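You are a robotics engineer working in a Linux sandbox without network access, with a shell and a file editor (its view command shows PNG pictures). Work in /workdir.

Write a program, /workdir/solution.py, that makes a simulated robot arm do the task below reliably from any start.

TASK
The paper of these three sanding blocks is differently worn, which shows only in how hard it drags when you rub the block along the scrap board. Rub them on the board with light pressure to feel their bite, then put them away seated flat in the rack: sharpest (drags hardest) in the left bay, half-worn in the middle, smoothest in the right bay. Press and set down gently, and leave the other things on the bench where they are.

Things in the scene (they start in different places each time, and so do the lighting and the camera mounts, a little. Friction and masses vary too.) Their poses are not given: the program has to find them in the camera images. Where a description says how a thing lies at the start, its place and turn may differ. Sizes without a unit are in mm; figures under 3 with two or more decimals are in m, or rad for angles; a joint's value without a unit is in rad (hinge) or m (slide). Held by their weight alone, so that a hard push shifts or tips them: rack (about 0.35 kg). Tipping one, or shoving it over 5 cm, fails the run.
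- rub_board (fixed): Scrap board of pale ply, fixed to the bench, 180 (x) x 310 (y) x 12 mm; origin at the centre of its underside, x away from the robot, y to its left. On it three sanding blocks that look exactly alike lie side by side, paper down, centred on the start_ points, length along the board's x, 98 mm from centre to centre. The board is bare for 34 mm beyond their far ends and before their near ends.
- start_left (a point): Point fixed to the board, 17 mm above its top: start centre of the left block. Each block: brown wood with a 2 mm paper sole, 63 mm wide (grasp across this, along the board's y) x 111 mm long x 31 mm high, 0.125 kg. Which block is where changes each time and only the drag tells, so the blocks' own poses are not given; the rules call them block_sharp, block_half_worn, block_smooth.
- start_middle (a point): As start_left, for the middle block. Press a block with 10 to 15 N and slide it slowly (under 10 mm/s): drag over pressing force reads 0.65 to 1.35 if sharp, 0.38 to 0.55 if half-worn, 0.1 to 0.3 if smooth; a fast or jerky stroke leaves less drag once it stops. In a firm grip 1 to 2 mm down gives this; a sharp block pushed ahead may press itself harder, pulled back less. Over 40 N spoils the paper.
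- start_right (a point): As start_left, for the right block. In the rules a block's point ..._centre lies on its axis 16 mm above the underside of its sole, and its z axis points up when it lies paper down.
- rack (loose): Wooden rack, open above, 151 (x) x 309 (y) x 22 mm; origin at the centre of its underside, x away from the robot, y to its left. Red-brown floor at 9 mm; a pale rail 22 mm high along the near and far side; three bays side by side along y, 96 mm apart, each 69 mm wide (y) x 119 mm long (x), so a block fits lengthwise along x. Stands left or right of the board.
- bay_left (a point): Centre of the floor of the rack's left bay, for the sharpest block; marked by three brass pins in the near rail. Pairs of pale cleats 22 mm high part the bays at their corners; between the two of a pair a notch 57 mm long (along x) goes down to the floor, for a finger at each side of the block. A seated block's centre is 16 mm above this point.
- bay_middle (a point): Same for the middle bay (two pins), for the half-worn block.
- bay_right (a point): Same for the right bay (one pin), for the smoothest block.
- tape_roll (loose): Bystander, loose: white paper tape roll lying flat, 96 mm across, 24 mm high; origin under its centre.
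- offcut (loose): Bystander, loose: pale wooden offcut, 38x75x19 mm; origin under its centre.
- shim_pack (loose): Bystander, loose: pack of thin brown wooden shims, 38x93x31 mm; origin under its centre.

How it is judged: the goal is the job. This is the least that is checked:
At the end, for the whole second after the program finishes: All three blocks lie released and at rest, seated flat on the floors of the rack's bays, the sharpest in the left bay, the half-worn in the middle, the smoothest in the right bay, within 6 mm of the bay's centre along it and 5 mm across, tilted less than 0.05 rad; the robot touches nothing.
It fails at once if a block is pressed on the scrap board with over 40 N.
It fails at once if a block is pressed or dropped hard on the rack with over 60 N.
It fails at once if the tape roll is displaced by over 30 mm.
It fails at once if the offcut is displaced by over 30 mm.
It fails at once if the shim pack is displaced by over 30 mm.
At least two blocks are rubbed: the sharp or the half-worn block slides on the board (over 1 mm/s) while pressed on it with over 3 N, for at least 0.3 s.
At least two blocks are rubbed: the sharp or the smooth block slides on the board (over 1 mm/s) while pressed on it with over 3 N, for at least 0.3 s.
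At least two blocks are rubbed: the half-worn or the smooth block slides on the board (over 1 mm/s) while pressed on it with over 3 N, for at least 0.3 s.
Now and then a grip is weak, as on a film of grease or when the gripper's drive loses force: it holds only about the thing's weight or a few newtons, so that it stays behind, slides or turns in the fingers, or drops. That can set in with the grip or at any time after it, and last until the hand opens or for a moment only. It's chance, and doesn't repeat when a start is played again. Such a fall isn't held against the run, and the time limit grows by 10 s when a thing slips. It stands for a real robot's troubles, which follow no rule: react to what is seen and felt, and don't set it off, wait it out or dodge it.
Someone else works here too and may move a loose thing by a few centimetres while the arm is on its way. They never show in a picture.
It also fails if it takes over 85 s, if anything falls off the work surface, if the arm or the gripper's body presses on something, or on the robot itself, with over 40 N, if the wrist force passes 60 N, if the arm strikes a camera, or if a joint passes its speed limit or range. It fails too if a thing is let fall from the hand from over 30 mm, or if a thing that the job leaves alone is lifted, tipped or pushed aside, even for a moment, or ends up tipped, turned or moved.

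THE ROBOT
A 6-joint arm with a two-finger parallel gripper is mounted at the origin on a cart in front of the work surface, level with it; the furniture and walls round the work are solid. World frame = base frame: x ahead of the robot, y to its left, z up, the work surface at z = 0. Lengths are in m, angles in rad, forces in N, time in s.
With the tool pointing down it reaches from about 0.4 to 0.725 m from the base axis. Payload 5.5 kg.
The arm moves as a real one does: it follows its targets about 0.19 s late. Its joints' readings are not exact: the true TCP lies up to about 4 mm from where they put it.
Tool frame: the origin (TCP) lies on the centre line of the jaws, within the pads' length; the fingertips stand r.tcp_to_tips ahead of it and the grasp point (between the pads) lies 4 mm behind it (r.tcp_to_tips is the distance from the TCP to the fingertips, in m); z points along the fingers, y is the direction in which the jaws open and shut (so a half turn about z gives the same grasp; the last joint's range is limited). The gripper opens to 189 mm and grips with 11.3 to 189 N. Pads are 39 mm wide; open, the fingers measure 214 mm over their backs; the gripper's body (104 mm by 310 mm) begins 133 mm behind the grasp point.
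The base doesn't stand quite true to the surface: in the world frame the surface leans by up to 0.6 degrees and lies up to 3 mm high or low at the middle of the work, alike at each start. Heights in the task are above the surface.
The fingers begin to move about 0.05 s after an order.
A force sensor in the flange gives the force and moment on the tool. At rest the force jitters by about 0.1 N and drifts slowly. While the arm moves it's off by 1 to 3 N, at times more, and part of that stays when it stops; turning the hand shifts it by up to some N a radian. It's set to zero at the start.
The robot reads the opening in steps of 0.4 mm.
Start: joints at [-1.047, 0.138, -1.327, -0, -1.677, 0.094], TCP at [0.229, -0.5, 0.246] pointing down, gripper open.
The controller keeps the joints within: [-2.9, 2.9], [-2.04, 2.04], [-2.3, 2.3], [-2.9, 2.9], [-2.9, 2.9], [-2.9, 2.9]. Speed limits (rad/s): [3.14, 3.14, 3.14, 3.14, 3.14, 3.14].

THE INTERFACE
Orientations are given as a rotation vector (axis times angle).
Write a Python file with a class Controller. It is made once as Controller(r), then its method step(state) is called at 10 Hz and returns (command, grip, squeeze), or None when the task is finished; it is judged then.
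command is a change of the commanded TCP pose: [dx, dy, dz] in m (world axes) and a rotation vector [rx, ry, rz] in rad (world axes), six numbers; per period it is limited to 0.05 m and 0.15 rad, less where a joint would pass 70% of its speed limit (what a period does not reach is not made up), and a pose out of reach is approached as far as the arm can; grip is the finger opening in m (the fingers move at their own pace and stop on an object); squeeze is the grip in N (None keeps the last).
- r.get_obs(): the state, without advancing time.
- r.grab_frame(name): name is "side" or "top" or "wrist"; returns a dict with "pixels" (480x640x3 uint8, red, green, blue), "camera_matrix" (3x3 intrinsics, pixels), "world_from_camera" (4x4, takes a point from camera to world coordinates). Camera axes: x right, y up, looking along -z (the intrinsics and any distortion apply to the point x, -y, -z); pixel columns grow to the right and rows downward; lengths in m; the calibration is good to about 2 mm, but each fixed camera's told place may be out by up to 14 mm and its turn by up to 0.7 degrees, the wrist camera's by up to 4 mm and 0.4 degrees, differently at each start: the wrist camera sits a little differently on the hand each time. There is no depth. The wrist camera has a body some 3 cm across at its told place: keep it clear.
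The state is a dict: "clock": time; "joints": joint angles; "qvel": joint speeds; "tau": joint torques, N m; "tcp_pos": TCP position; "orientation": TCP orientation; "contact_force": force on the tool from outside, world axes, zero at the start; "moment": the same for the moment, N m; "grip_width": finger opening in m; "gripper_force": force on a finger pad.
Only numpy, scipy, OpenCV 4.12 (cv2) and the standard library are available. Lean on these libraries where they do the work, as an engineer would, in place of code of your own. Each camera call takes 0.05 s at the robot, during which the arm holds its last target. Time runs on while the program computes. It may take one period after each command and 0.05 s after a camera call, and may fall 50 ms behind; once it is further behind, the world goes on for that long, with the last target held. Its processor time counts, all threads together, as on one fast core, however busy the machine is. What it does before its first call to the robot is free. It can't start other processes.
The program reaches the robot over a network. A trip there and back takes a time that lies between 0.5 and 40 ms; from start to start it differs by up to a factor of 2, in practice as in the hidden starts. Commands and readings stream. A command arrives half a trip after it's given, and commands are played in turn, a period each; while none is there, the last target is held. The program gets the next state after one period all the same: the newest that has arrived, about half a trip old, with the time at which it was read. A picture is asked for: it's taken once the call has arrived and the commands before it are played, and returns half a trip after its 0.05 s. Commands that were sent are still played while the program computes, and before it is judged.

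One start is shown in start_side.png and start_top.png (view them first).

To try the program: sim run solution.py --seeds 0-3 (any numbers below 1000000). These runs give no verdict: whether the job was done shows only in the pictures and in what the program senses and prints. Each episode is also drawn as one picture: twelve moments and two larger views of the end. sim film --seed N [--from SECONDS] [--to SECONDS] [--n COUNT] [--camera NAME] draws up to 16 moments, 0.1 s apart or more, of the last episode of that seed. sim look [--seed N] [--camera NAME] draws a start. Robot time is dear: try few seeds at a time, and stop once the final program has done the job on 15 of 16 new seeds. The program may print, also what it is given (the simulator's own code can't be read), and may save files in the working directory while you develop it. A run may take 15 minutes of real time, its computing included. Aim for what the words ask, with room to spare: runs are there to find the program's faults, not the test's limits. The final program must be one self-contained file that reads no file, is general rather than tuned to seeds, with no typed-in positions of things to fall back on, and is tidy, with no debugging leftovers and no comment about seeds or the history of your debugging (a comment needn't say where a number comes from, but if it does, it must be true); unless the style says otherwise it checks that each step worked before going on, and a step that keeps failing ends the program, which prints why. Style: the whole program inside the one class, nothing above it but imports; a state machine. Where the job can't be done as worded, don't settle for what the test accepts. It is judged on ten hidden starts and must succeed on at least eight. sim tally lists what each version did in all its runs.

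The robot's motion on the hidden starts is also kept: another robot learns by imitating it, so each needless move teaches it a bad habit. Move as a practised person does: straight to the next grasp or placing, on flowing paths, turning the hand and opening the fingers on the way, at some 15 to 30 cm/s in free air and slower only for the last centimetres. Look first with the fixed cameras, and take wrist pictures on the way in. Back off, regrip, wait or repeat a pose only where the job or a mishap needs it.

View /workdir/start_side.png

View /workdir/start_top.png

```bash
cd /workdir; ls -la; sim --help; sim run --help; sim look --help; sim film --help; nproc; python3 -c "import cv2,scipy,numpy;print(cv2.__version__,scipy.__version__,numpy.__version__)"
```

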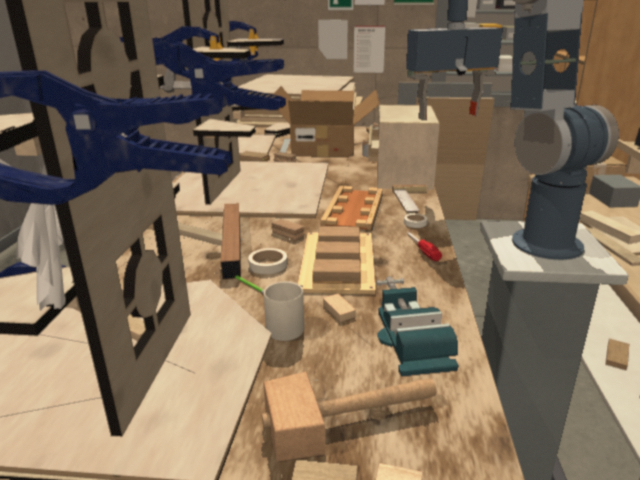

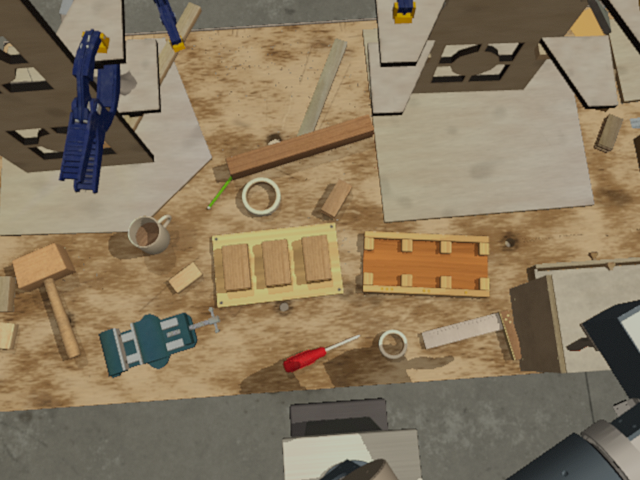

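```text
total 812
drwxr-xr-x  3 agent agent   4096 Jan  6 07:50 .
drwxr-xr-x 23 root  root    4096 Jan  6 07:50 ..
drwxr-xr-x  2 agent agent   4096 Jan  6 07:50 pics
-rw-r--r--  1 agent agent 408495 Jan  1  1970 start_side.png
-rw-r--r--  1 agent agent 407129 Jan  1  1970 start_top.png
usage: sim [-h] {run,look,film,tally} ...

positional arguments:
  {run,look,film,tally}

options:
  -h, --help            show this help message and exit
usage: sim run [-h] [--seeds SEEDS] [--film] program

positional arguments:
  program

options:
  -h, --help     show this help message and exit
  --seeds SEEDS
  --film
usage: sim look [-h] [--seed SEED] [--camera CAMERA]

options:
  -h, --help       show this help message and exit
  --seed SEED
  --camera CAMERA
usage: sim film [-h] [--seed SEED] [--from START] [--to STOP] [--n N]
                [--camera CAMERA]

options:
  -h, --help       show this help message and exit
  --seed SEED
  --from START
  --to STOP
  --n N
  --camera CAMERA
4
4.12.0 1.16.1 2.3.5
```

```bash
cd /workdir; for s in 1 2 3 4; do sim look --seed $s --camera top; done; sim look --seed 1 --camera wrist;  sim look --seed 1; ls pics
```

```text
picture: /workdir/pics/look_1.png
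picture: /workdir/pics/look_2.png
picture: /workdir/pics/look_3.png
picture: /workdir/pics/look_4.png
picture: /workdir/pics/look_5.png
picture: /workdir/pics/look_6.png
look_1.png
look_2.png
look_3.png
look_4.png
look_5.png
look_6.png
```

```bash
cd /workdir; python3 -c "
import cv2,numpy as np
I=[cv2.imread(f'pics/look_{i}.png') for i in range(1,7)]
print([i.shape for i in I])
cv2.imwrite('m.png',np.vstack([np.hstack(I[:2]),np.hstack(I[2:4])]))"
```

View /workdir/m.png

View /workdir/pics/look_5.png

View /workdir/pics/look_6.png

```text
[(480, 640, 3), (480, 640, 3), (480, 640, 3), (480, 640, 3), (480, 640, 3), (480, 640, 3)]
```

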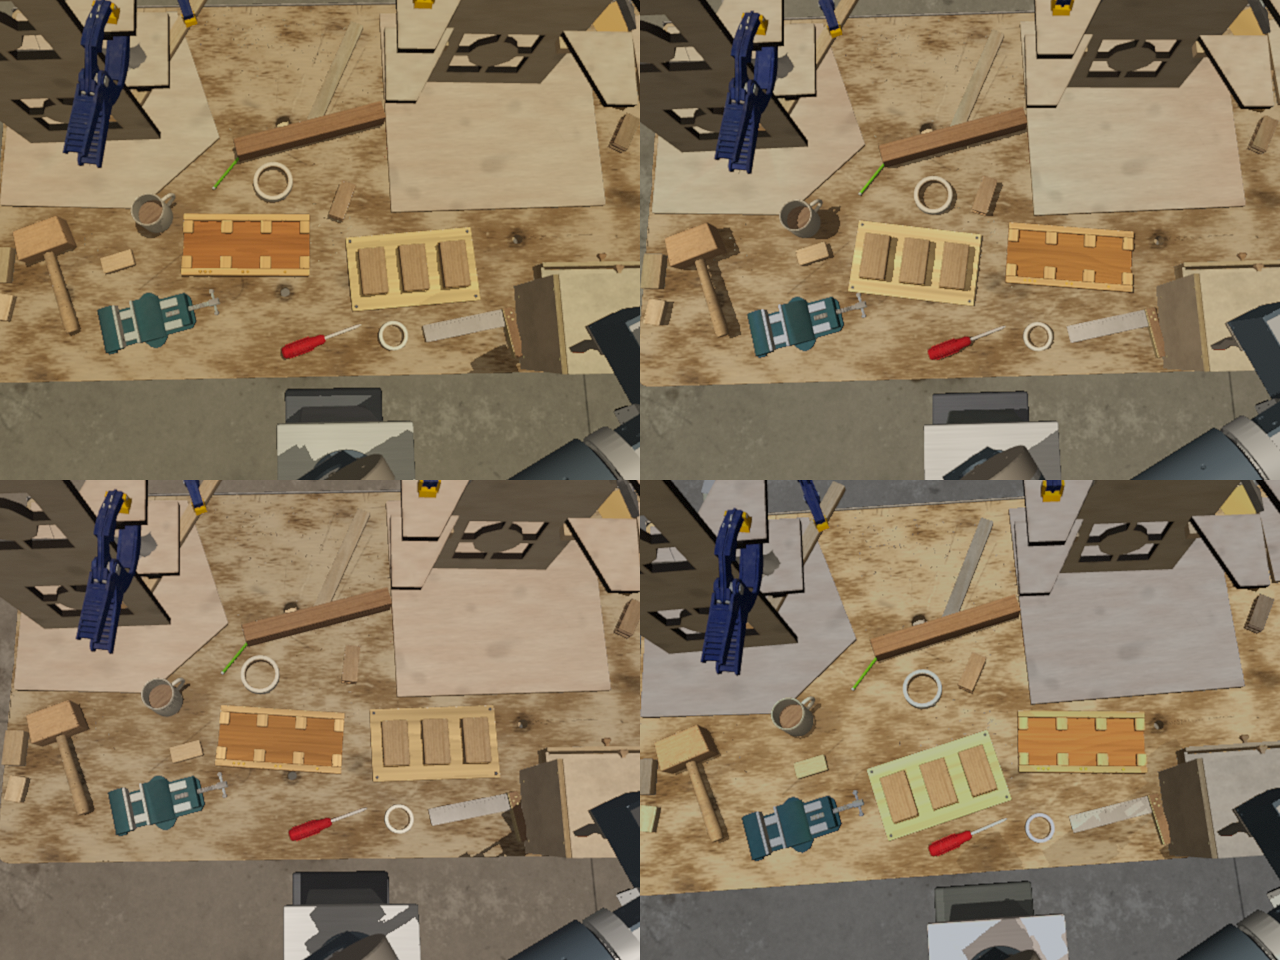

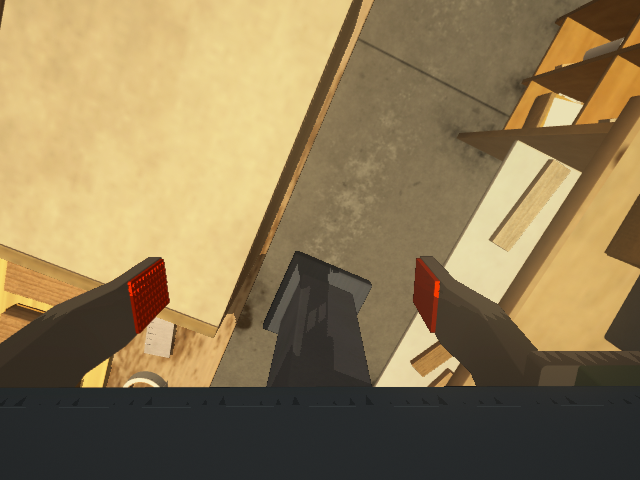

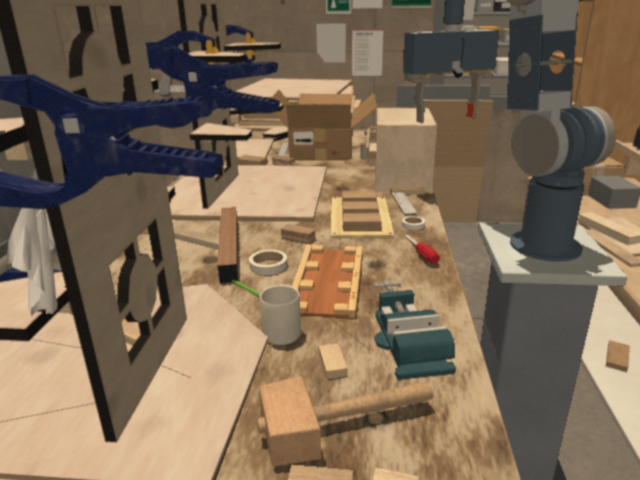

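```bash
cd /workdir; mkdir -p d; cat > probe.py <<'E'
import numpy as np, pickle, time, os
class Controller:
    def __init__(s,r):
        s.r=r
        np.set_printoptions(precision=4,suppress=True)
        print([a for a in dir(r) if not a.startswith('_')], r.tcp_to_tips)
        o=r.get_obs(); print(o)
        F={n:r.grab_frame(n) for n in('top','side','wrist')}
        for n in F: print(n,{k:v for k,v in F[n].items() if k!='pixels'})
        k=len([f for f in os.listdir('/workdir/d') if f.startswith('s')])
        pickle.dump((o,F),open(f'/workdir/d/s{time.time():.3f}.pkl','wb'))
    def step(s,st): return None
E
sim run probe.py --seeds 0; ls d
```

```text
seed 0: ran (1.56 s)
  peaks (forces smoothed over 0.04 s; joint_speed as a share of its limit): {'wrist_N': 0.06, 'joint_speed': 0.0}
  printed:
    ['Unreachable', 'get_obs', 'grab_frame', 'tcp_to_tips'] 0.008
    {'clock': 0.0, 'joints': array([-1.0474,  0.138 , -1.3278,  0.0001, -1.6767,  0.0936]), 'qvel': array([ 0.0005, -0.0001, -0.0002, -0.0004, -0.001 ,  0.0001]), 'tau': array([ -0.2904, -69.8399,  44.2447,  -3.4606,  -0.0165,   0.0113]), 'tcp_pos': array([ 0.2292, -0.4998,  0.246 ]), 'orientation': array([-2.6437,  1.6963,  0.0011]), 'contact_force': array([0., 0., 0.]), 'moment': array([-0.    , -0.0006,  0.0004]), 'gripper_force': 0.0, 'grip_width': 0.18865200000000001}
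    top {'camera_matrix': array([[570.3308,   0.    , 316.8651],
           [  0.    , 570.3308, 241.9293],
           [  0.    ,   0.    ,   1.    ]]), 'world_from_camera': array([[-0.0101,  0.9802, -0.198 ,  0.334 ],
           [-0.9999, -0.0111, -0.0038,  0.075 ],
           [-0.0059,  0.1979,  0.9802,  1.3936],
           [ 0.    ,  0.    ,  0.    ,  1.    ]])}
    side {'camera_matrix': array([[511.1242,   0.    , 331.7187],
           [  0.    , 511.1242, 234.1195],
           [  0.    ,   0.    ,   1.    ]]), 'world_from_camera': array([[-0.9955,  0.0284, -0.0906,  0.4595],
           [-0.0944, -0.4015,  0.911 ,  1.2908],
           [-0.0105,  0.9154,  0.4023,  0.5893],
           [ 0.    ,  0.    ,  0.    ,  1.    ]])}
    wrist {'camera_matrix': array([[341.6172,   0.    , 323.3997],
           [  0.    , 341.6172, 238.4533],
           [  0.    ,   0.    ,   1.    ]]), 'world_from_camera': array([[-0.9091,  0.4008,  0.1138,  0.2499],
           [-0.4166, -0.8745, -0.2482, -0.5997],
           [ 0.0001, -0.2731,  0.962 ,  0.4823],
           [ 0.    ,  0.    ,  0.    ,  1.    ]])}
1 run
s1799221965.711.pkl
```

```bash
cd /workdir; cat > t.py <<'E'
import pickle,glob,numpy as np,cv2
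o,F=pickle.load(open(sorted(glob.glob('d/s*'))[0],'rb'))
def ray(f,u,v):
    K=f['camera_matrix'];T=f['world_from_camera']
    return T[:3,3],T[:3,:3]@np.array([(u-K[0,2])/K[0,0],-(v-K[1,2])/K[1,1],-1])
def at(f,u,v,z):
    c,d=ray(f,u,v);return (c+d*(z-c[2])/d[2]).round(3)
for uv in[(510,287),(520,372),(275,265),(427,265),(150,235),(215,320)]:print(uv,at(F['top'],*uv,0))
for z in (.15,.2,.22,.25):print(z,at(F['top'],550,277,z),at(F['top'],563,372,z),at(F['side'],378,120,z),at(F['side'],437,120,z))
cv2.imwrite('m.png',np.hstack([cv2.resize(F['top']['pixels'][160:400,200:640,::-1],None,fx=2.5,fy=2.5,interpolation=cv2.INTER_CUBIC),cv2.resize(F['side']['pixels'][0:240,340:540,::-1],None,fx=2.5,fy=2.5,interpolation=cv2.INTER_CUBIC)]))
E
python3 t.py
```

View /workdir/m.png

```text
(510, 287) [ 0.497 -0.391  0.   ]
(520, 372) [ 0.294 -0.399  0.   ]
(275, 265) [ 0.558  0.185 -0.   ]
(427, 265) [ 0.554 -0.191  0.   ]
(150, 235) [0.638 0.498 0.   ]
(215, 320) [0.425 0.33  0.   ]
0.15 [ 0.501 -0.43   0.15 ] [ 0.298 -0.439  0.15 ] [ 0.475 -0.938  0.15 ] [ 0.222 -0.948  0.15 ]
0.2 [ 0.494 -0.41   0.2  ] [ 0.299 -0.419  0.2  ] [ 0.473 -0.684  0.2  ] [ 0.249 -0.694  0.2  ]
0.22 [ 0.492 -0.402  0.22 ] [ 0.3  -0.41  0.22] [ 0.472 -0.583  0.22 ] [ 0.26  -0.592  0.22 ]
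0.25 [ 0.487 -0.39   0.25 ] [ 0.301 -0.398  0.25 ] [ 0.471 -0.431  0.25 ] [ 0.276 -0.439  0.25 ]
```

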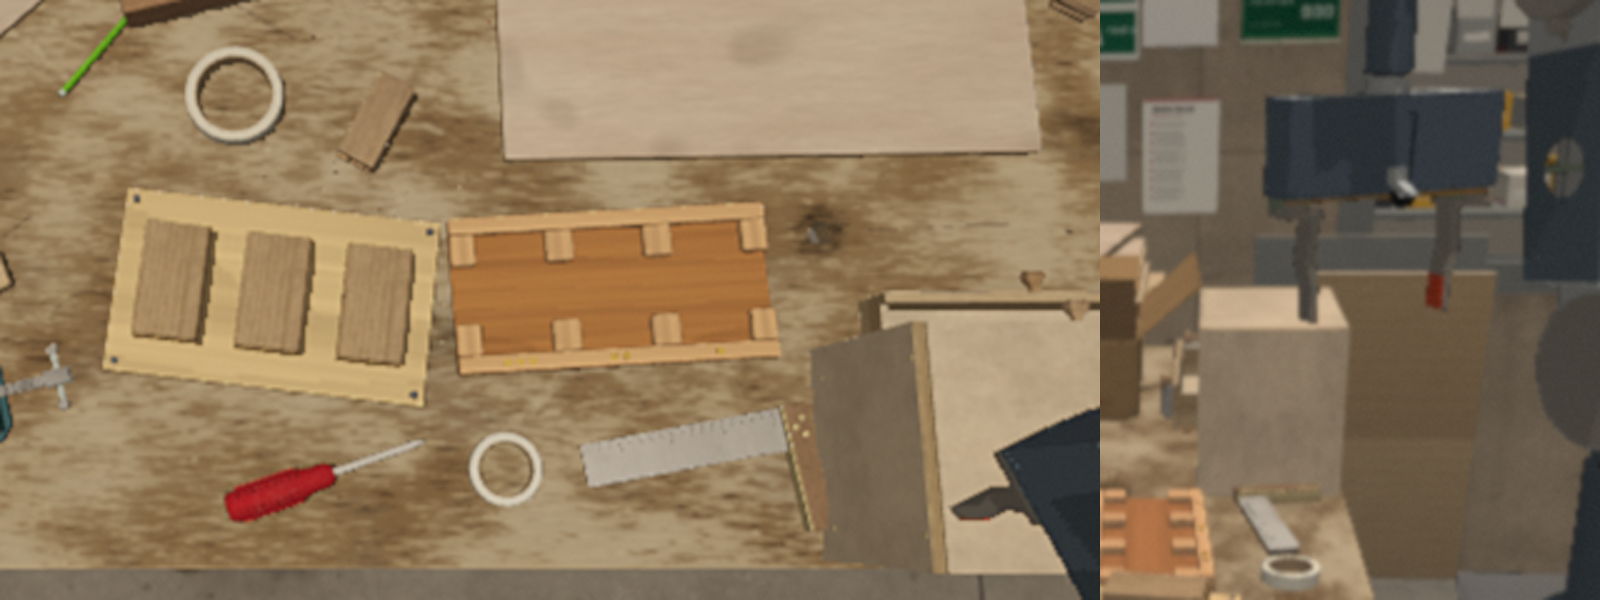

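```bash
cd /workdir; cat > probe.py <<'E'
import numpy as np, pickle, time, os
from scipy.spatial.transform import Rotation as R
class Controller:
    def __init__(s,r):
        s.r=r
        o=r.get_obs()
        s.F=[(n,o,r.grab_frame(n)) for n in('top','side')]
        s.log=[]
        s.g=s.run(o)
    def run(s,o):
        p=o['tcp_pos'].copy(); Q=R.from_rotvec(o['orientation']); D=R.from_rotvec([np.pi,0,0])
        for goal,n in [((.26,-.46,.29),6),((.53,-.17,.22),16),((.55,-.17,.10),8),((.55,.17,.14),16),((.55,.17,.08),6)]:
            d=np.array(goal)-p; w=(D*Q.inv()).as_rotvec() if n>6 else np.zeros(3)
            t=np.linspace(0,1,n+1); t=t**3*(10-15*t+6*t*t)
            for i,e in enumerate(np.diff(t)):
                p=p+d*e; s.p=p
                yield np.r_[d*e,w*e]
                if i==n//2 and goal[1]>0 and n>6: s.F.append(('move',s.st,s.r.grab_frame('wrist'),s.r.get_obs()))
            Q=R.from_rotvec(w)*Q
            if goal[0]>.3:
                for i in range(6): yield np.zeros(6)
                s.F.append(('wrist',s.st,s.r.grab_frame('wrist')))
    def step(s,st):
        s.st=st
        c=next(s.g,None)
        s.log.append((st,getattr(s,'p',None)))
        if c is None:
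            pickle.dump((s.F,s.log),open(f'/workdir/d/p{time.time():.3f}.pkl','wb')); return None
        return c,0.087,None
E
sim run probe.py --seeds 0-4; ls d
cat > t.py <<'E'
import pickle,glob,numpy as np,cv2
np.set_printoptions(precision=4,suppress=True,linewidth=200)
fs=sorted(glob.glob('d/p*'))
F,L=pickle.load(open(fs[0],'rb'))
for st,p in L: print(round(st['clock'],3),p,st['tcp_pos'],st['contact_force'].round(2),st['grip_width'])
rows=[]
for f in fs[:3]:
    F,L=pickle.load(open(f,'rb'))
    rows.append(np.hstack([F[i][2]['pixels'][...,::-1] for i in (2,3,6)]))
cv2.imwrite('m.png',np.vstack(rows))
E
python3 t.py
```

View /workdir/m.png

```text
seed 0: ran (9.5 s)
  peaks (forces smoothed over 0.04 s; joint_speed as a share of its limit): {'wrist_N': 5.37, 'joint_speed': 0.28}
seed 1: ran (9.49 s)
  peaks (forces smoothed over 0.04 s; joint_speed as a share of its limit): {'wrist_N': 5.37, 'joint_speed': 0.28}
seed 2: ran (9.42 s)
  peaks (forces smoothed over 0.04 s; joint_speed as a share of its limit): {'wrist_N': 5.19, 'joint_speed': 0.28}; upsets: ['rack was moved 19 mm at 3.4 s']
seed 3: ran (9.43 s)
  peaks (forces smoothed over 0.04 s; joint_speed as a share of its limit): {'wrist_N': 5.19, 'joint_speed': 0.28}; upsets: ['rack was moved 25 mm at 5.1 s']
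seed 4: ran (9.39 s)
  peaks (forces smoothed over 0.04 s; joint_speed as a share of its limit): {'wrist_N': 4.93, 'joint_speed': 0.28}
seed 0 drawn, picture: /workdir/pics/film_6_0.png
seed 1 drawn, picture: /workdir/pics/film_6_1.png
seed 2 drawn, picture: /workdir/pics/film_6_2.png
seed 3 drawn, picture: /workdir/pics/film_6_3.png
seed 4 drawn, picture: /workdir/pics/film_6_4.png
5 run
p1799222043.903.pkl
p1799222044.880.pkl
p1799222045.501.pkl
p1799222046.611.pkl
p1799222058.243.pkl
s1799221965.711.pkl
0.158 [ 0.2303 -0.4984  0.2476] [ 0.2292 -0.4998  0.246 ] [-0.23  0.13 -0.21] 0.18865200000000001
0.258 [ 0.2356 -0.4914  0.2553] [ 0.2292 -0.4998  0.246 ] [-0.02  0.26  0.13] 0.187458
0.358 [ 0.2446 -0.4799  0.268 ] [ 0.2292 -0.4998  0.2462] [-0.41 -0.92 -0.19] 0.16556800000000002
0.458 [ 0.2535 -0.4684  0.2808] [ 0.2307 -0.497   0.248 ] [-1.71 -2.29 -1.02] 0.136514
0.558 [ 0.2589 -0.4614  0.2884] [ 0.2354 -0.4895  0.2548] [-2.15  0.33 -2.93] 0.10666400000000001
0.658 [ 0.26 -0.46  0.29] [ 0.2436 -0.4801  0.2666] [-0.9   0.72 -0.02] 0.08955
0.758 [ 0.2606 -0.4594  0.2898] [ 0.2516 -0.4708  0.2781] [-1.69 -0.29  1.6 ] 0.087162
0.858 [ 0.2643 -0.4553  0.2889] [ 0.2569 -0.4645  0.2857] [ 1.3  -0.74  1.19] 0.087162
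0.958 [ 0.2732 -0.4459  0.2866] [ 0.2593 -0.4614  0.2887] [-0.68 -0.27  0.34] 0.087162
1.058 [ 0.2879 -0.43    0.2828] [ 0.2617 -0.4593  0.29  ] [-1.49 -0.19 -0.99] 0.087162
1.158 [ 0.3086 -0.4078  0.2774] [ 0.2669 -0.4555  0.2922] [-1.11 -2.72  2.07] 0.087162
1.258 [ 0.3343 -0.3802  0.2707] [ 0.2753 -0.4449  0.2898] [-3.2  -1.42  0.41] 0.087162
1.358 [ 0.3637 -0.3486  0.2631] [ 0.2897 -0.4297  0.2857] [-3.32  1.21 -1.37] 0.087162
1.458 [ 0.395 -0.315  0.255] [ 0.3098 -0.4087  0.2807] [-2.97 -2.16 -1.07] 0.087162
1.558 [ 0.4263 -0.2814  0.2469] [ 0.3348 -0.3827  0.2744] [-5.38  0.04  0.54] 0.087162
1.658 [ 0.4557 -0.2498  0.2393] [ 0.3633 -0.3528  0.2672] [-3.22 -0.5   1.17] 0.087162
1.758 [ 0.4814 -0.2222  0.2326] [ 0.3937 -0.3207  0.26  ] [-4.19  0.74 -3.61] 0.087162
1.858 [ 0.5021 -0.2     0.2272] [ 0.4242 -0.2883  0.2539] [-2.27 -1.96 -0.37] 0.087162
1.958 [ 0.5168 -0.1841  0.2234] [ 0.451  -0.2565  0.2444] [-1.92 -2.01  0.44] 0.087162
2.058 [ 0.5257 -0.1747  0.2211] [ 0.4739 -0.2281  0.2352] [-4.62  0.16 -1.1 ] 0.087162
2.158 [ 0.5294 -0.1706  0.2202] [ 0.494  -0.2055  0.2295] [-5.56  0.34 -1.56] 0.087162
2.258 [ 0.53 -0.17  0.22] [ 0.509  -0.1887  0.2255] [-4.44  0.35  0.49] 0.087162
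2.358 [ 0.53 -0.17  0.22] [ 0.5192 -0.1782  0.2229] [-6.13 -0.33 -1.46] 0.087162
2.458 [ 0.53 -0.17  0.22] [ 0.5252 -0.173   0.2215] [-5.74 -1.27 -0.86] 0.087162
2.558 [ 0.53 -0.17  0.22] [ 0.5279 -0.1711  0.2209] [-6.18 -2.25  0.15] 0.087162
2.658 [ 0.53 -0.17  0.22] [ 0.529  -0.1705  0.2207] [-6.22 -2.39 -0.2 ] 0.087162
2.758 [ 0.53 -0.17  0.22] [ 0.5295 -0.1704  0.2206] [-6.51 -2.36 -0.76] 0.087162
2.858 [ 0.53 -0.17  0.22] [ 0.5297 -0.1703  0.2205] [-6.93 -2.65 -0.21] 0.087162
2.958 [ 0.5303 -0.17    0.2181] [ 0.5298 -0.1703  0.2205] [-6.49 -2.43 -0.35] 0.087162
3.142 [ 0.5321 -0.17    0.2076] [ 0.53   -0.1702  0.2204] [-6.27 -2.67 -0.48] 0.087162
3.242 [ 0.5355 -0.17    0.187 ] [ 0.5305 -0.1703  0.2203] [-7.05 -2.63  0.09] 0.087162
3.342 [ 0.54 -0.17  0.16] [ 0.5338 -0.1709  0.2194] [-7.1 -3.1  3.8] 0.087162
3.442 [ 0.5445 -0.17    0.133 ] [ 0.5364 -0.171   0.2089] [-7.55 -2.5   3.95] 0.087162
3.542 [ 0.5479 -0.17    0.1124] [ 0.5391 -0.1709  0.1893] [-6.44 -2.89 -0.84] 0.087162
3.642 [ 0.5497 -0.17    0.1019] [ 0.5432 -0.1709  0.1652] [-7.89 -2.71 -2.35] 0.087162
3.742 [ 0.55 -0.17  0.1 ] [ 0.5472 -0.1709  0.1409] [-7.28 -3.01 -1.84] 0.087162
3.842 [ 0.55 -0.17  0.1 ] [ 0.55   -0.1708  0.1215] [-6.08 -2.3  -1.98] 0.087162
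3.942 [ 0.55 -0.17  0.1 ] [ 0.551  -0.1706  0.1096] [-7.36 -1.63 -3.3 ] 0.087162
4.042 [ 0.55 -0.17  0.1 ] [ 0.551  -0.1704  0.1041] [-6.73 -1.77 -0.6 ] 0.087162
4.142 [ 0.55 -0.17  0.1 ] [ 0.5508 -0.1703  0.1021] [-6.77 -2.89 -0.63] 0.087162
4.242 [ 0.55 -0.17  0.1 ] [ 0.5506 -0.1703  0.1013] [-6.4  -2.34  0.44] 0.087162
4.342 [ 0.55 -0.17  0.1 ] [ 0.5504 -0.1702  0.1009] [-6.59 -2.35 -0.67] 0.087162
4.442 [ 0.55   -0.1692  0.1001] [ 0.5502 -0.1702  0.1007] [-6.36 -2.42 -0.66] 0.087162
4.625 [ 0.55   -0.1645  0.1006] [ 0.5501 -0.1702  0.1005] [-6.81 -2.74 -0.4 ] 0.087162
4.725 [ 0.55   -0.1534  0.102 ] [ 0.55   -0.1699  0.1004] [-6.44 -2.78 -0.15] 0.087162
4.825 [ 0.55   -0.1348  0.1041] [ 0.5499 -0.1682  0.0998] [-6.78 -3.75 -0.54] 0.087162
4.925 [ 0.55   -0.1088  0.1072] [ 0.5495 -0.1627  0.0989] [-6.52 -3.97 -1.05] 0.087162
5.025 [ 0.55   -0.0764  0.111 ] [ 0.5504 -0.1516  0.1006] [-6.59 -5.18 -0.84] 0.087162
5.125 [ 0.55   -0.0394  0.1154] [ 0.5519 -0.1337  0.1034] [-8.62 -5.33 -1.64] 0.087162
5.225 [0.55 0.   0.12] [ 0.5523 -0.1087  0.1066] [-4.84 -6.2  -0.41] 0.087162
5.325 [0.55   0.0394 0.1246] [ 0.5526 -0.0776  0.1103] [-7.63 -3.88 -2.59] 0.087162
5.425 [0.55   0.0764 0.129 ] [ 0.553  -0.042   0.1145] [-7.33 -3.34 -1.29] 0.087162
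5.608 [0.55   0.1088 0.1328] [0.549  0.0201 0.1185] [-6.59  0.22  0.95] 0.087162
5.708 [0.55   0.1348 0.1359] [0.5471 0.0436 0.1207] [-5.9  -6.68 -0.34] 0.087162
5.808 [0.55   0.1534 0.138 ] [0.5478 0.073  0.1256] [-5.75 -2.56  0.48] 0.087162
5.908 [0.55   0.1645 0.1394] [0.5478 0.1025 0.1294] [-5.96 -2.23  0.6 ] 0.087162
6.008 [0.55   0.1692 0.1399] [0.5477 0.1279 0.1324] [-6.44  0.56  0.52] 0.087162
6.108 [0.55 0.17 0.14] [0.5474 0.147  0.1347] [-6.99 -0.2  -0.07] 0.087162
6.208 [0.55 0.17 0.14] [0.5479 0.1594 0.137 ] [-7.27 -1.91  0.13] 0.087162
6.308 [0.55 0.17 0.14] [0.5487 0.1659 0.1387] [-7.64 -1.54 -0.26] 0.087162
6.408 [0.55 0.17 0.14] [0.5493 0.1685 0.1395] [-6.48 -2.23 -0.12] 0.087162
6.508 [0.55 0.17 0.14] [0.5496 0.1693 0.1399] [-7.49 -2.78  0.04] 0.087162
6.608 [0.55 0.17 0.14] [0.5498 0.1696 0.1401] [-6.8  -2.33 -0.47] 0.087162
6.708 [0.55 0.17 0.14] [0.5499 0.1698 0.1402] [-7.07 -2.22 -0.38] 0.087162
6.808 [0.55   0.17   0.1379] [0.5499 0.1699 0.1403] [-6.9  -2.62 -0.38] 0.087162
7.0 [0.55   0.17   0.1274] [0.5499 0.17   0.1404] [-7.19 -1.7  -0.24] 0.087162
7.1 [0.55 0.17 0.11] [0.5499 0.17   0.1402] [-7.25 -1.77  0.  ] 0.087162
7.2 [0.55   0.17   0.0926] [0.5515 0.1706 0.1392] [-6.64 -1.27  3.32] 0.087162
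7.3 [0.55   0.17   0.0821] [0.5528 0.1712 0.1296] [-6.38 -3.16  1.26] 0.087162
7.4 [0.55 0.17 0.08] [0.5519 0.1708 0.1133] [-6.89 -2.21  1.26] 0.087162
7.5 [0.55 0.17 0.08] [0.5509 0.1704 0.0976] [-6.68 -1.74 -0.95] 0.087162
7.6 [0.55 0.17 0.08] [0.5502 0.1701 0.0872] [-6.35 -2.16 -2.59] 0.087162
7.7 [0.55 0.17 0.08] [0.55   0.17   0.0828] [-6.66 -1.93 -1.4 ] 0.087162
7.8 [0.55 0.17 0.08] [0.55   0.1701 0.0813] [-6.03 -1.48 -0.6 ] 0.087162
7.9 [0.55 0.17 0.08] [0.5501 0.1701 0.0808] [-6.35 -1.74 -0.18] 0.087162
8.0 [0.55 0.17 0.08] [0.5501 0.1701 0.0807] [-6.33 -1.99 -0.06] 0.087162
8.1 [0.55 0.17 0.08] [0.5502 0.1697 0.0806] [-5.66 -1.72  0.24] 0.087162
```

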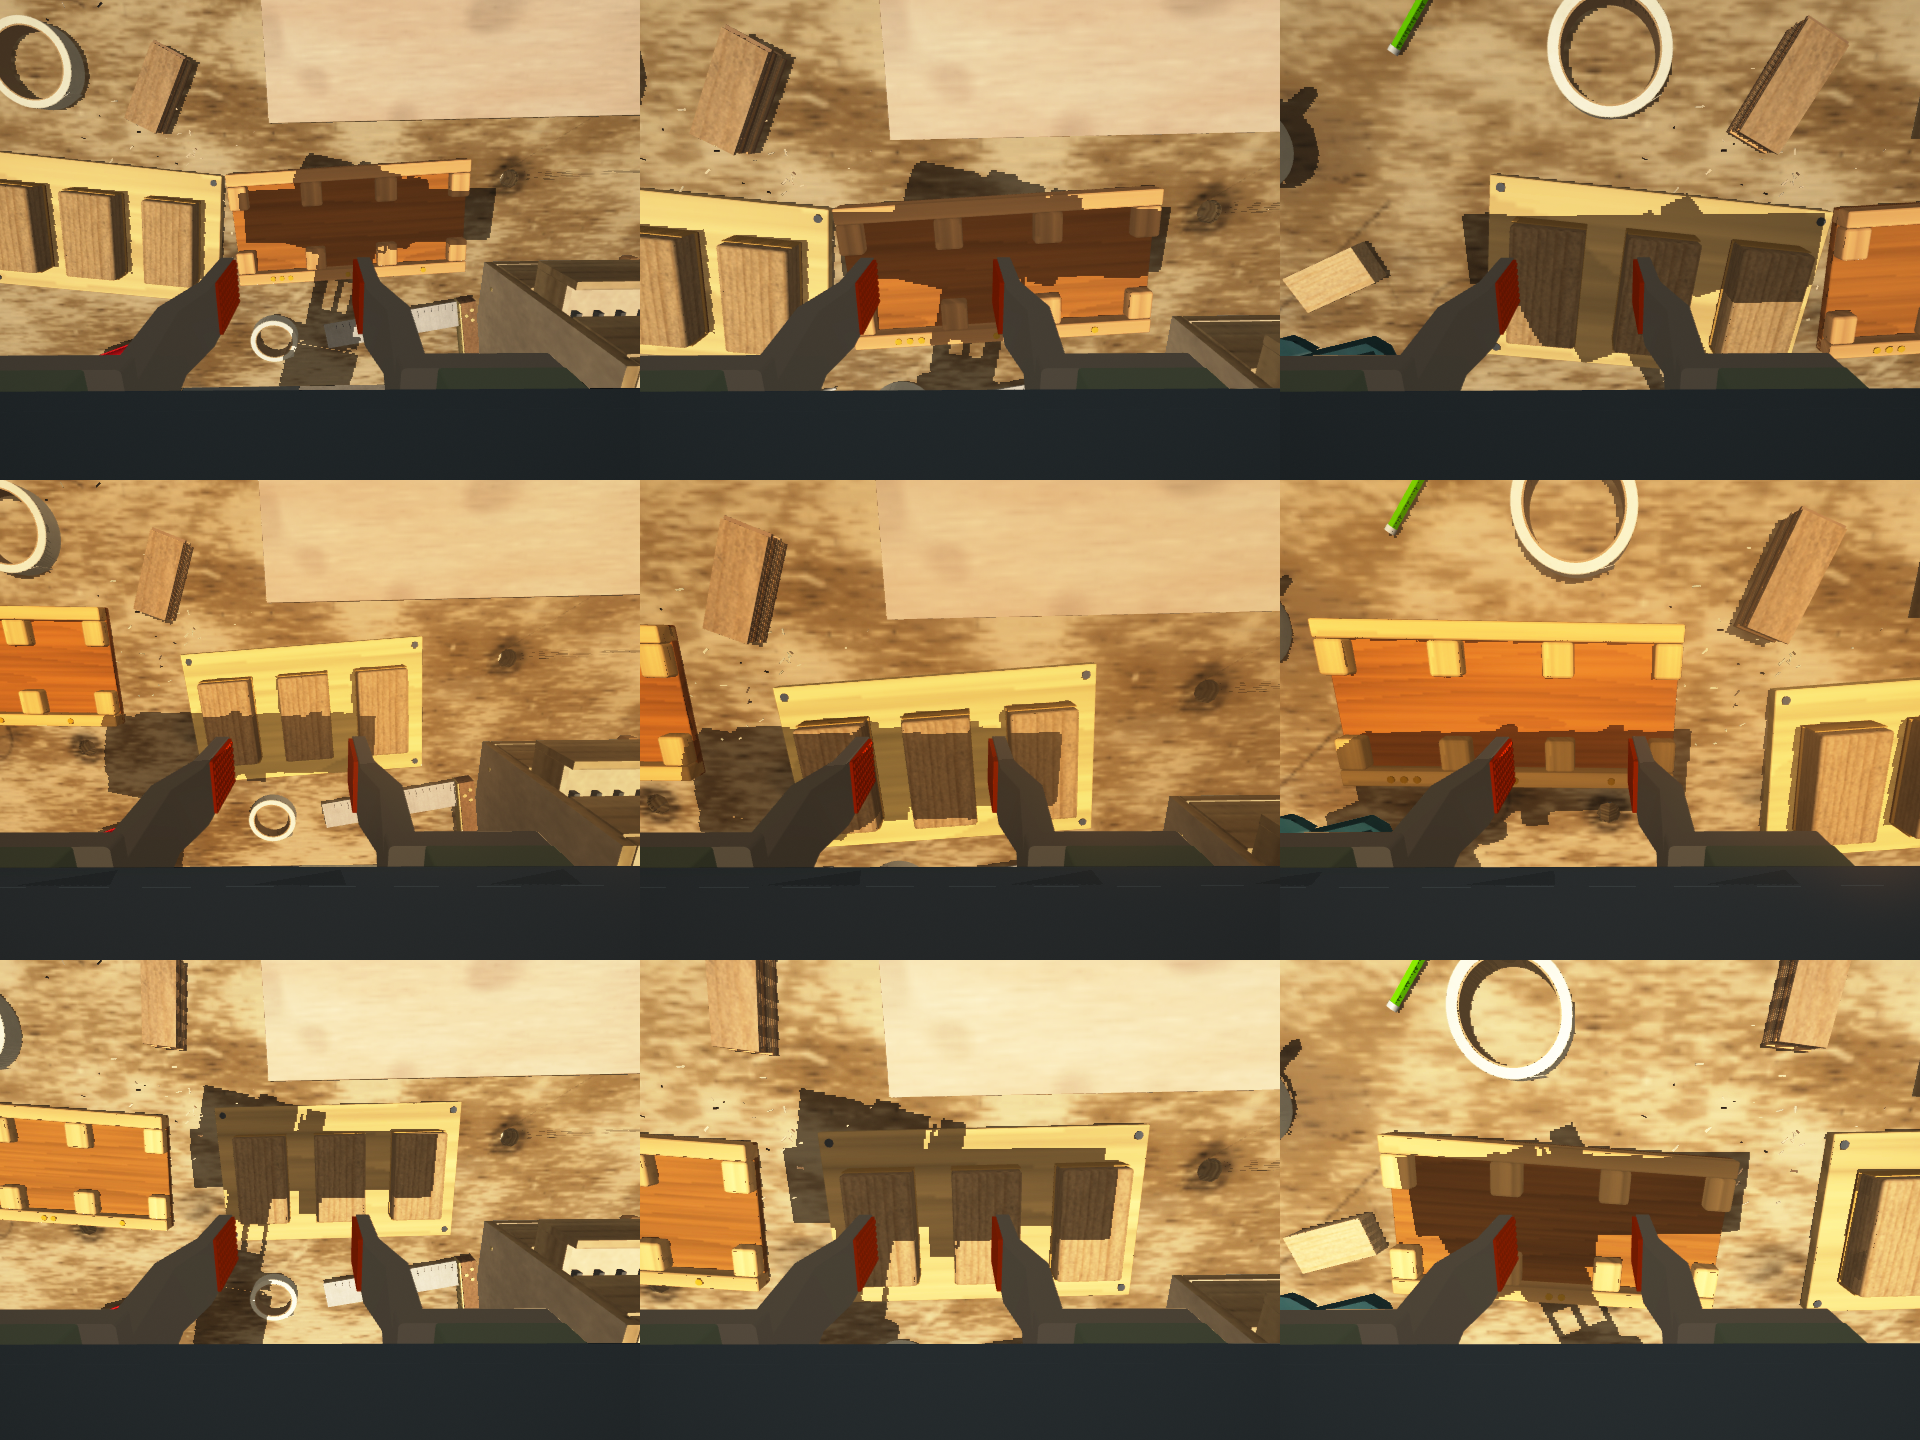

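```bash
cd /workdir; cat > t.py <<'E'
import pickle,glob,numpy as np,cv2
from scipy.spatial.transform import Rotation as R
np.set_printoptions(precision=4,suppress=True,linewidth=200)
fs=sorted(glob.glob('d/p*'))
D=[pickle.load(open(f,'rb'))[0] for f in fs]
for F in D:
  for e in F[2:]:
    T=np.eye(4);T[:3,:3]=R.from_rotvec(e[1]['orientation']).as_matrix();T[:3,3]=e[1]['tcp_pos']
    X=np.linalg.inv(T)@e[2]['world_from_camera']
    print(e[0],X[:3,3],R.from_matrix(X[:3,:3]).as_rotvec(),e[2]['camera_matrix'][[0,0,1],[0,2,2]], (e[3]['tcp_pos'],e[1]['tcp_pos'],e[2]['world_from_camera'][:3,3],e[3]['clock']-e[1]['clock']) if len(e)>3 else '')
z=lambda i,j,x,y:cv2.resize(D[i][j][2]['pixels'][y:y+210,x:x+420,::-1],None,fx=3,fy=3,interpolation=cv2.INTER_CUBIC)
cv2.imwrite('m.png',np.vstack([z(1,6,10,120),z(1,3,80,170),z(0,3,0,170)]))
E
python3 t.py
```

View /workdir/m.png

```text
wrist [ 0.0993  0.0228 -0.2364] [2.0738 2.0739 0.2876] [341.6172 323.3997 238.4533] 
wrist [ 0.0993  0.0228 -0.2363] [2.0737 2.0739 0.2877] [341.6172 323.3997 238.4533] 
move [ 0.0993  0.0103 -0.2378] [2.0739 2.0738 0.2877] [341.6172 323.3997 238.4533] (array([ 0.5522, -0.0104,  0.1174]), array([ 0.553 , -0.042 ,  0.1145]), array([ 0.6515, -0.0524,  0.3526]), 0.08330000000000037)
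wrist [ 0.0993  0.0228 -0.2364] [2.0738 2.0739 0.2876] [341.6172 323.3997 238.4533] 
wrist [ 0.0993  0.0228 -0.2364] [2.0737 2.0739 0.2875] [341.6172 323.3997 238.4533] 
wrist [ 0.0993  0.0228 -0.2364] [2.0738 2.0739 0.2876] [341.6172 323.3997 238.4533] 
wrist [ 0.0992  0.0228 -0.2363] [2.0737 2.0739 0.2877] [341.6172 323.3997 238.4533] 
move [ 0.0993  0.0103 -0.2378] [2.0739 2.0738 0.2877] [341.6172 323.3997 238.4533] (array([ 0.5522, -0.0104,  0.1174]), array([ 0.553 , -0.042 ,  0.1145]), array([ 0.6515, -0.0524,  0.3526]), 0.08330000000000037)
wrist [ 0.0993  0.0228 -0.2364] [2.0738 2.0739 0.2876] [341.6172 323.3997 238.4533] 
wrist [ 0.0993  0.0229 -0.2364] [2.0737 2.0737 0.2869] [341.6172 323.3997 238.4533] 
wrist [ 0.0993  0.0228 -0.2364] [2.0738 2.0739 0.2876] [341.6172 323.3997 238.4533] 
wrist [ 0.0993  0.0228 -0.2363] [2.0737 2.0739 0.2877] [341.6172 323.3997 238.4533] 
move [ 0.0993  0.0134 -0.2374] [2.0738 2.0738 0.2877] [341.6172 323.3997 238.4533] (array([ 0.5522, -0.0104,  0.1174]), array([ 0.553 , -0.0389,  0.1149]), array([ 0.6515, -0.0524,  0.3526]), 0.07499999999999929)
wrist [ 0.0993  0.0228 -0.2364] [2.0738 2.0739 0.2876] [341.6172 323.3997 238.4533] 
wrist [ 0.0993  0.0228 -0.2364] [2.0737 2.0739 0.2873] [341.6172 323.3997 238.4533] 
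wrist [ 0.0993  0.0228 -0.2364] [2.0738 2.0739 0.2876] [341.6172 323.3997 238.4533] 
wrist [ 0.0993  0.0228 -0.2363] [2.0737 2.0739 0.2877] [341.6172 323.3997 238.4533] 
move [ 0.0993  0.0134 -0.2374] [2.0738 2.0738 0.2877] [341.6172 323.3997 238.4533] (array([ 0.5522, -0.0104,  0.1174]), array([ 0.553 , -0.0389,  0.1149]), array([ 0.6515, -0.0524,  0.3526]), 0.07500000000000018)
wrist [ 0.0993  0.0228 -0.2364] [2.0738 2.0739 0.2876] [341.6172 323.3997 238.4533] 
wrist [ 0.0993  0.0228 -0.2364] [2.0737 2.0738 0.2874] [341.6172 323.3997 238.4533] 
wrist [ 0.0993  0.0228 -0.2364] [2.0738 2.0739 0.2876] [341.6172 323.3997 238.4533] 
wrist [ 0.0993  0.0228 -0.2363] [2.0737 2.0739 0.2876] [341.6172 323.3997 238.4533] 
move [ 0.0993  0.0165 -0.2371] [2.0738 2.0738 0.2877] [341.6172 323.3997 238.4533] (array([ 0.5522, -0.0104,  0.1174]), array([ 0.553 , -0.0358,  0.1152]), array([ 0.6515, -0.0524,  0.3526]), 0.06669999999999998)
wrist [ 0.0993  0.0228 -0.2364] [2.0738 2.0739 0.2876] [341.6172 323.3997 238.4533] 
wrist [ 0.0993  0.0228 -0.2364] [2.0737 2.0739 0.2876] [341.6172 323.3997 238.4533]
```

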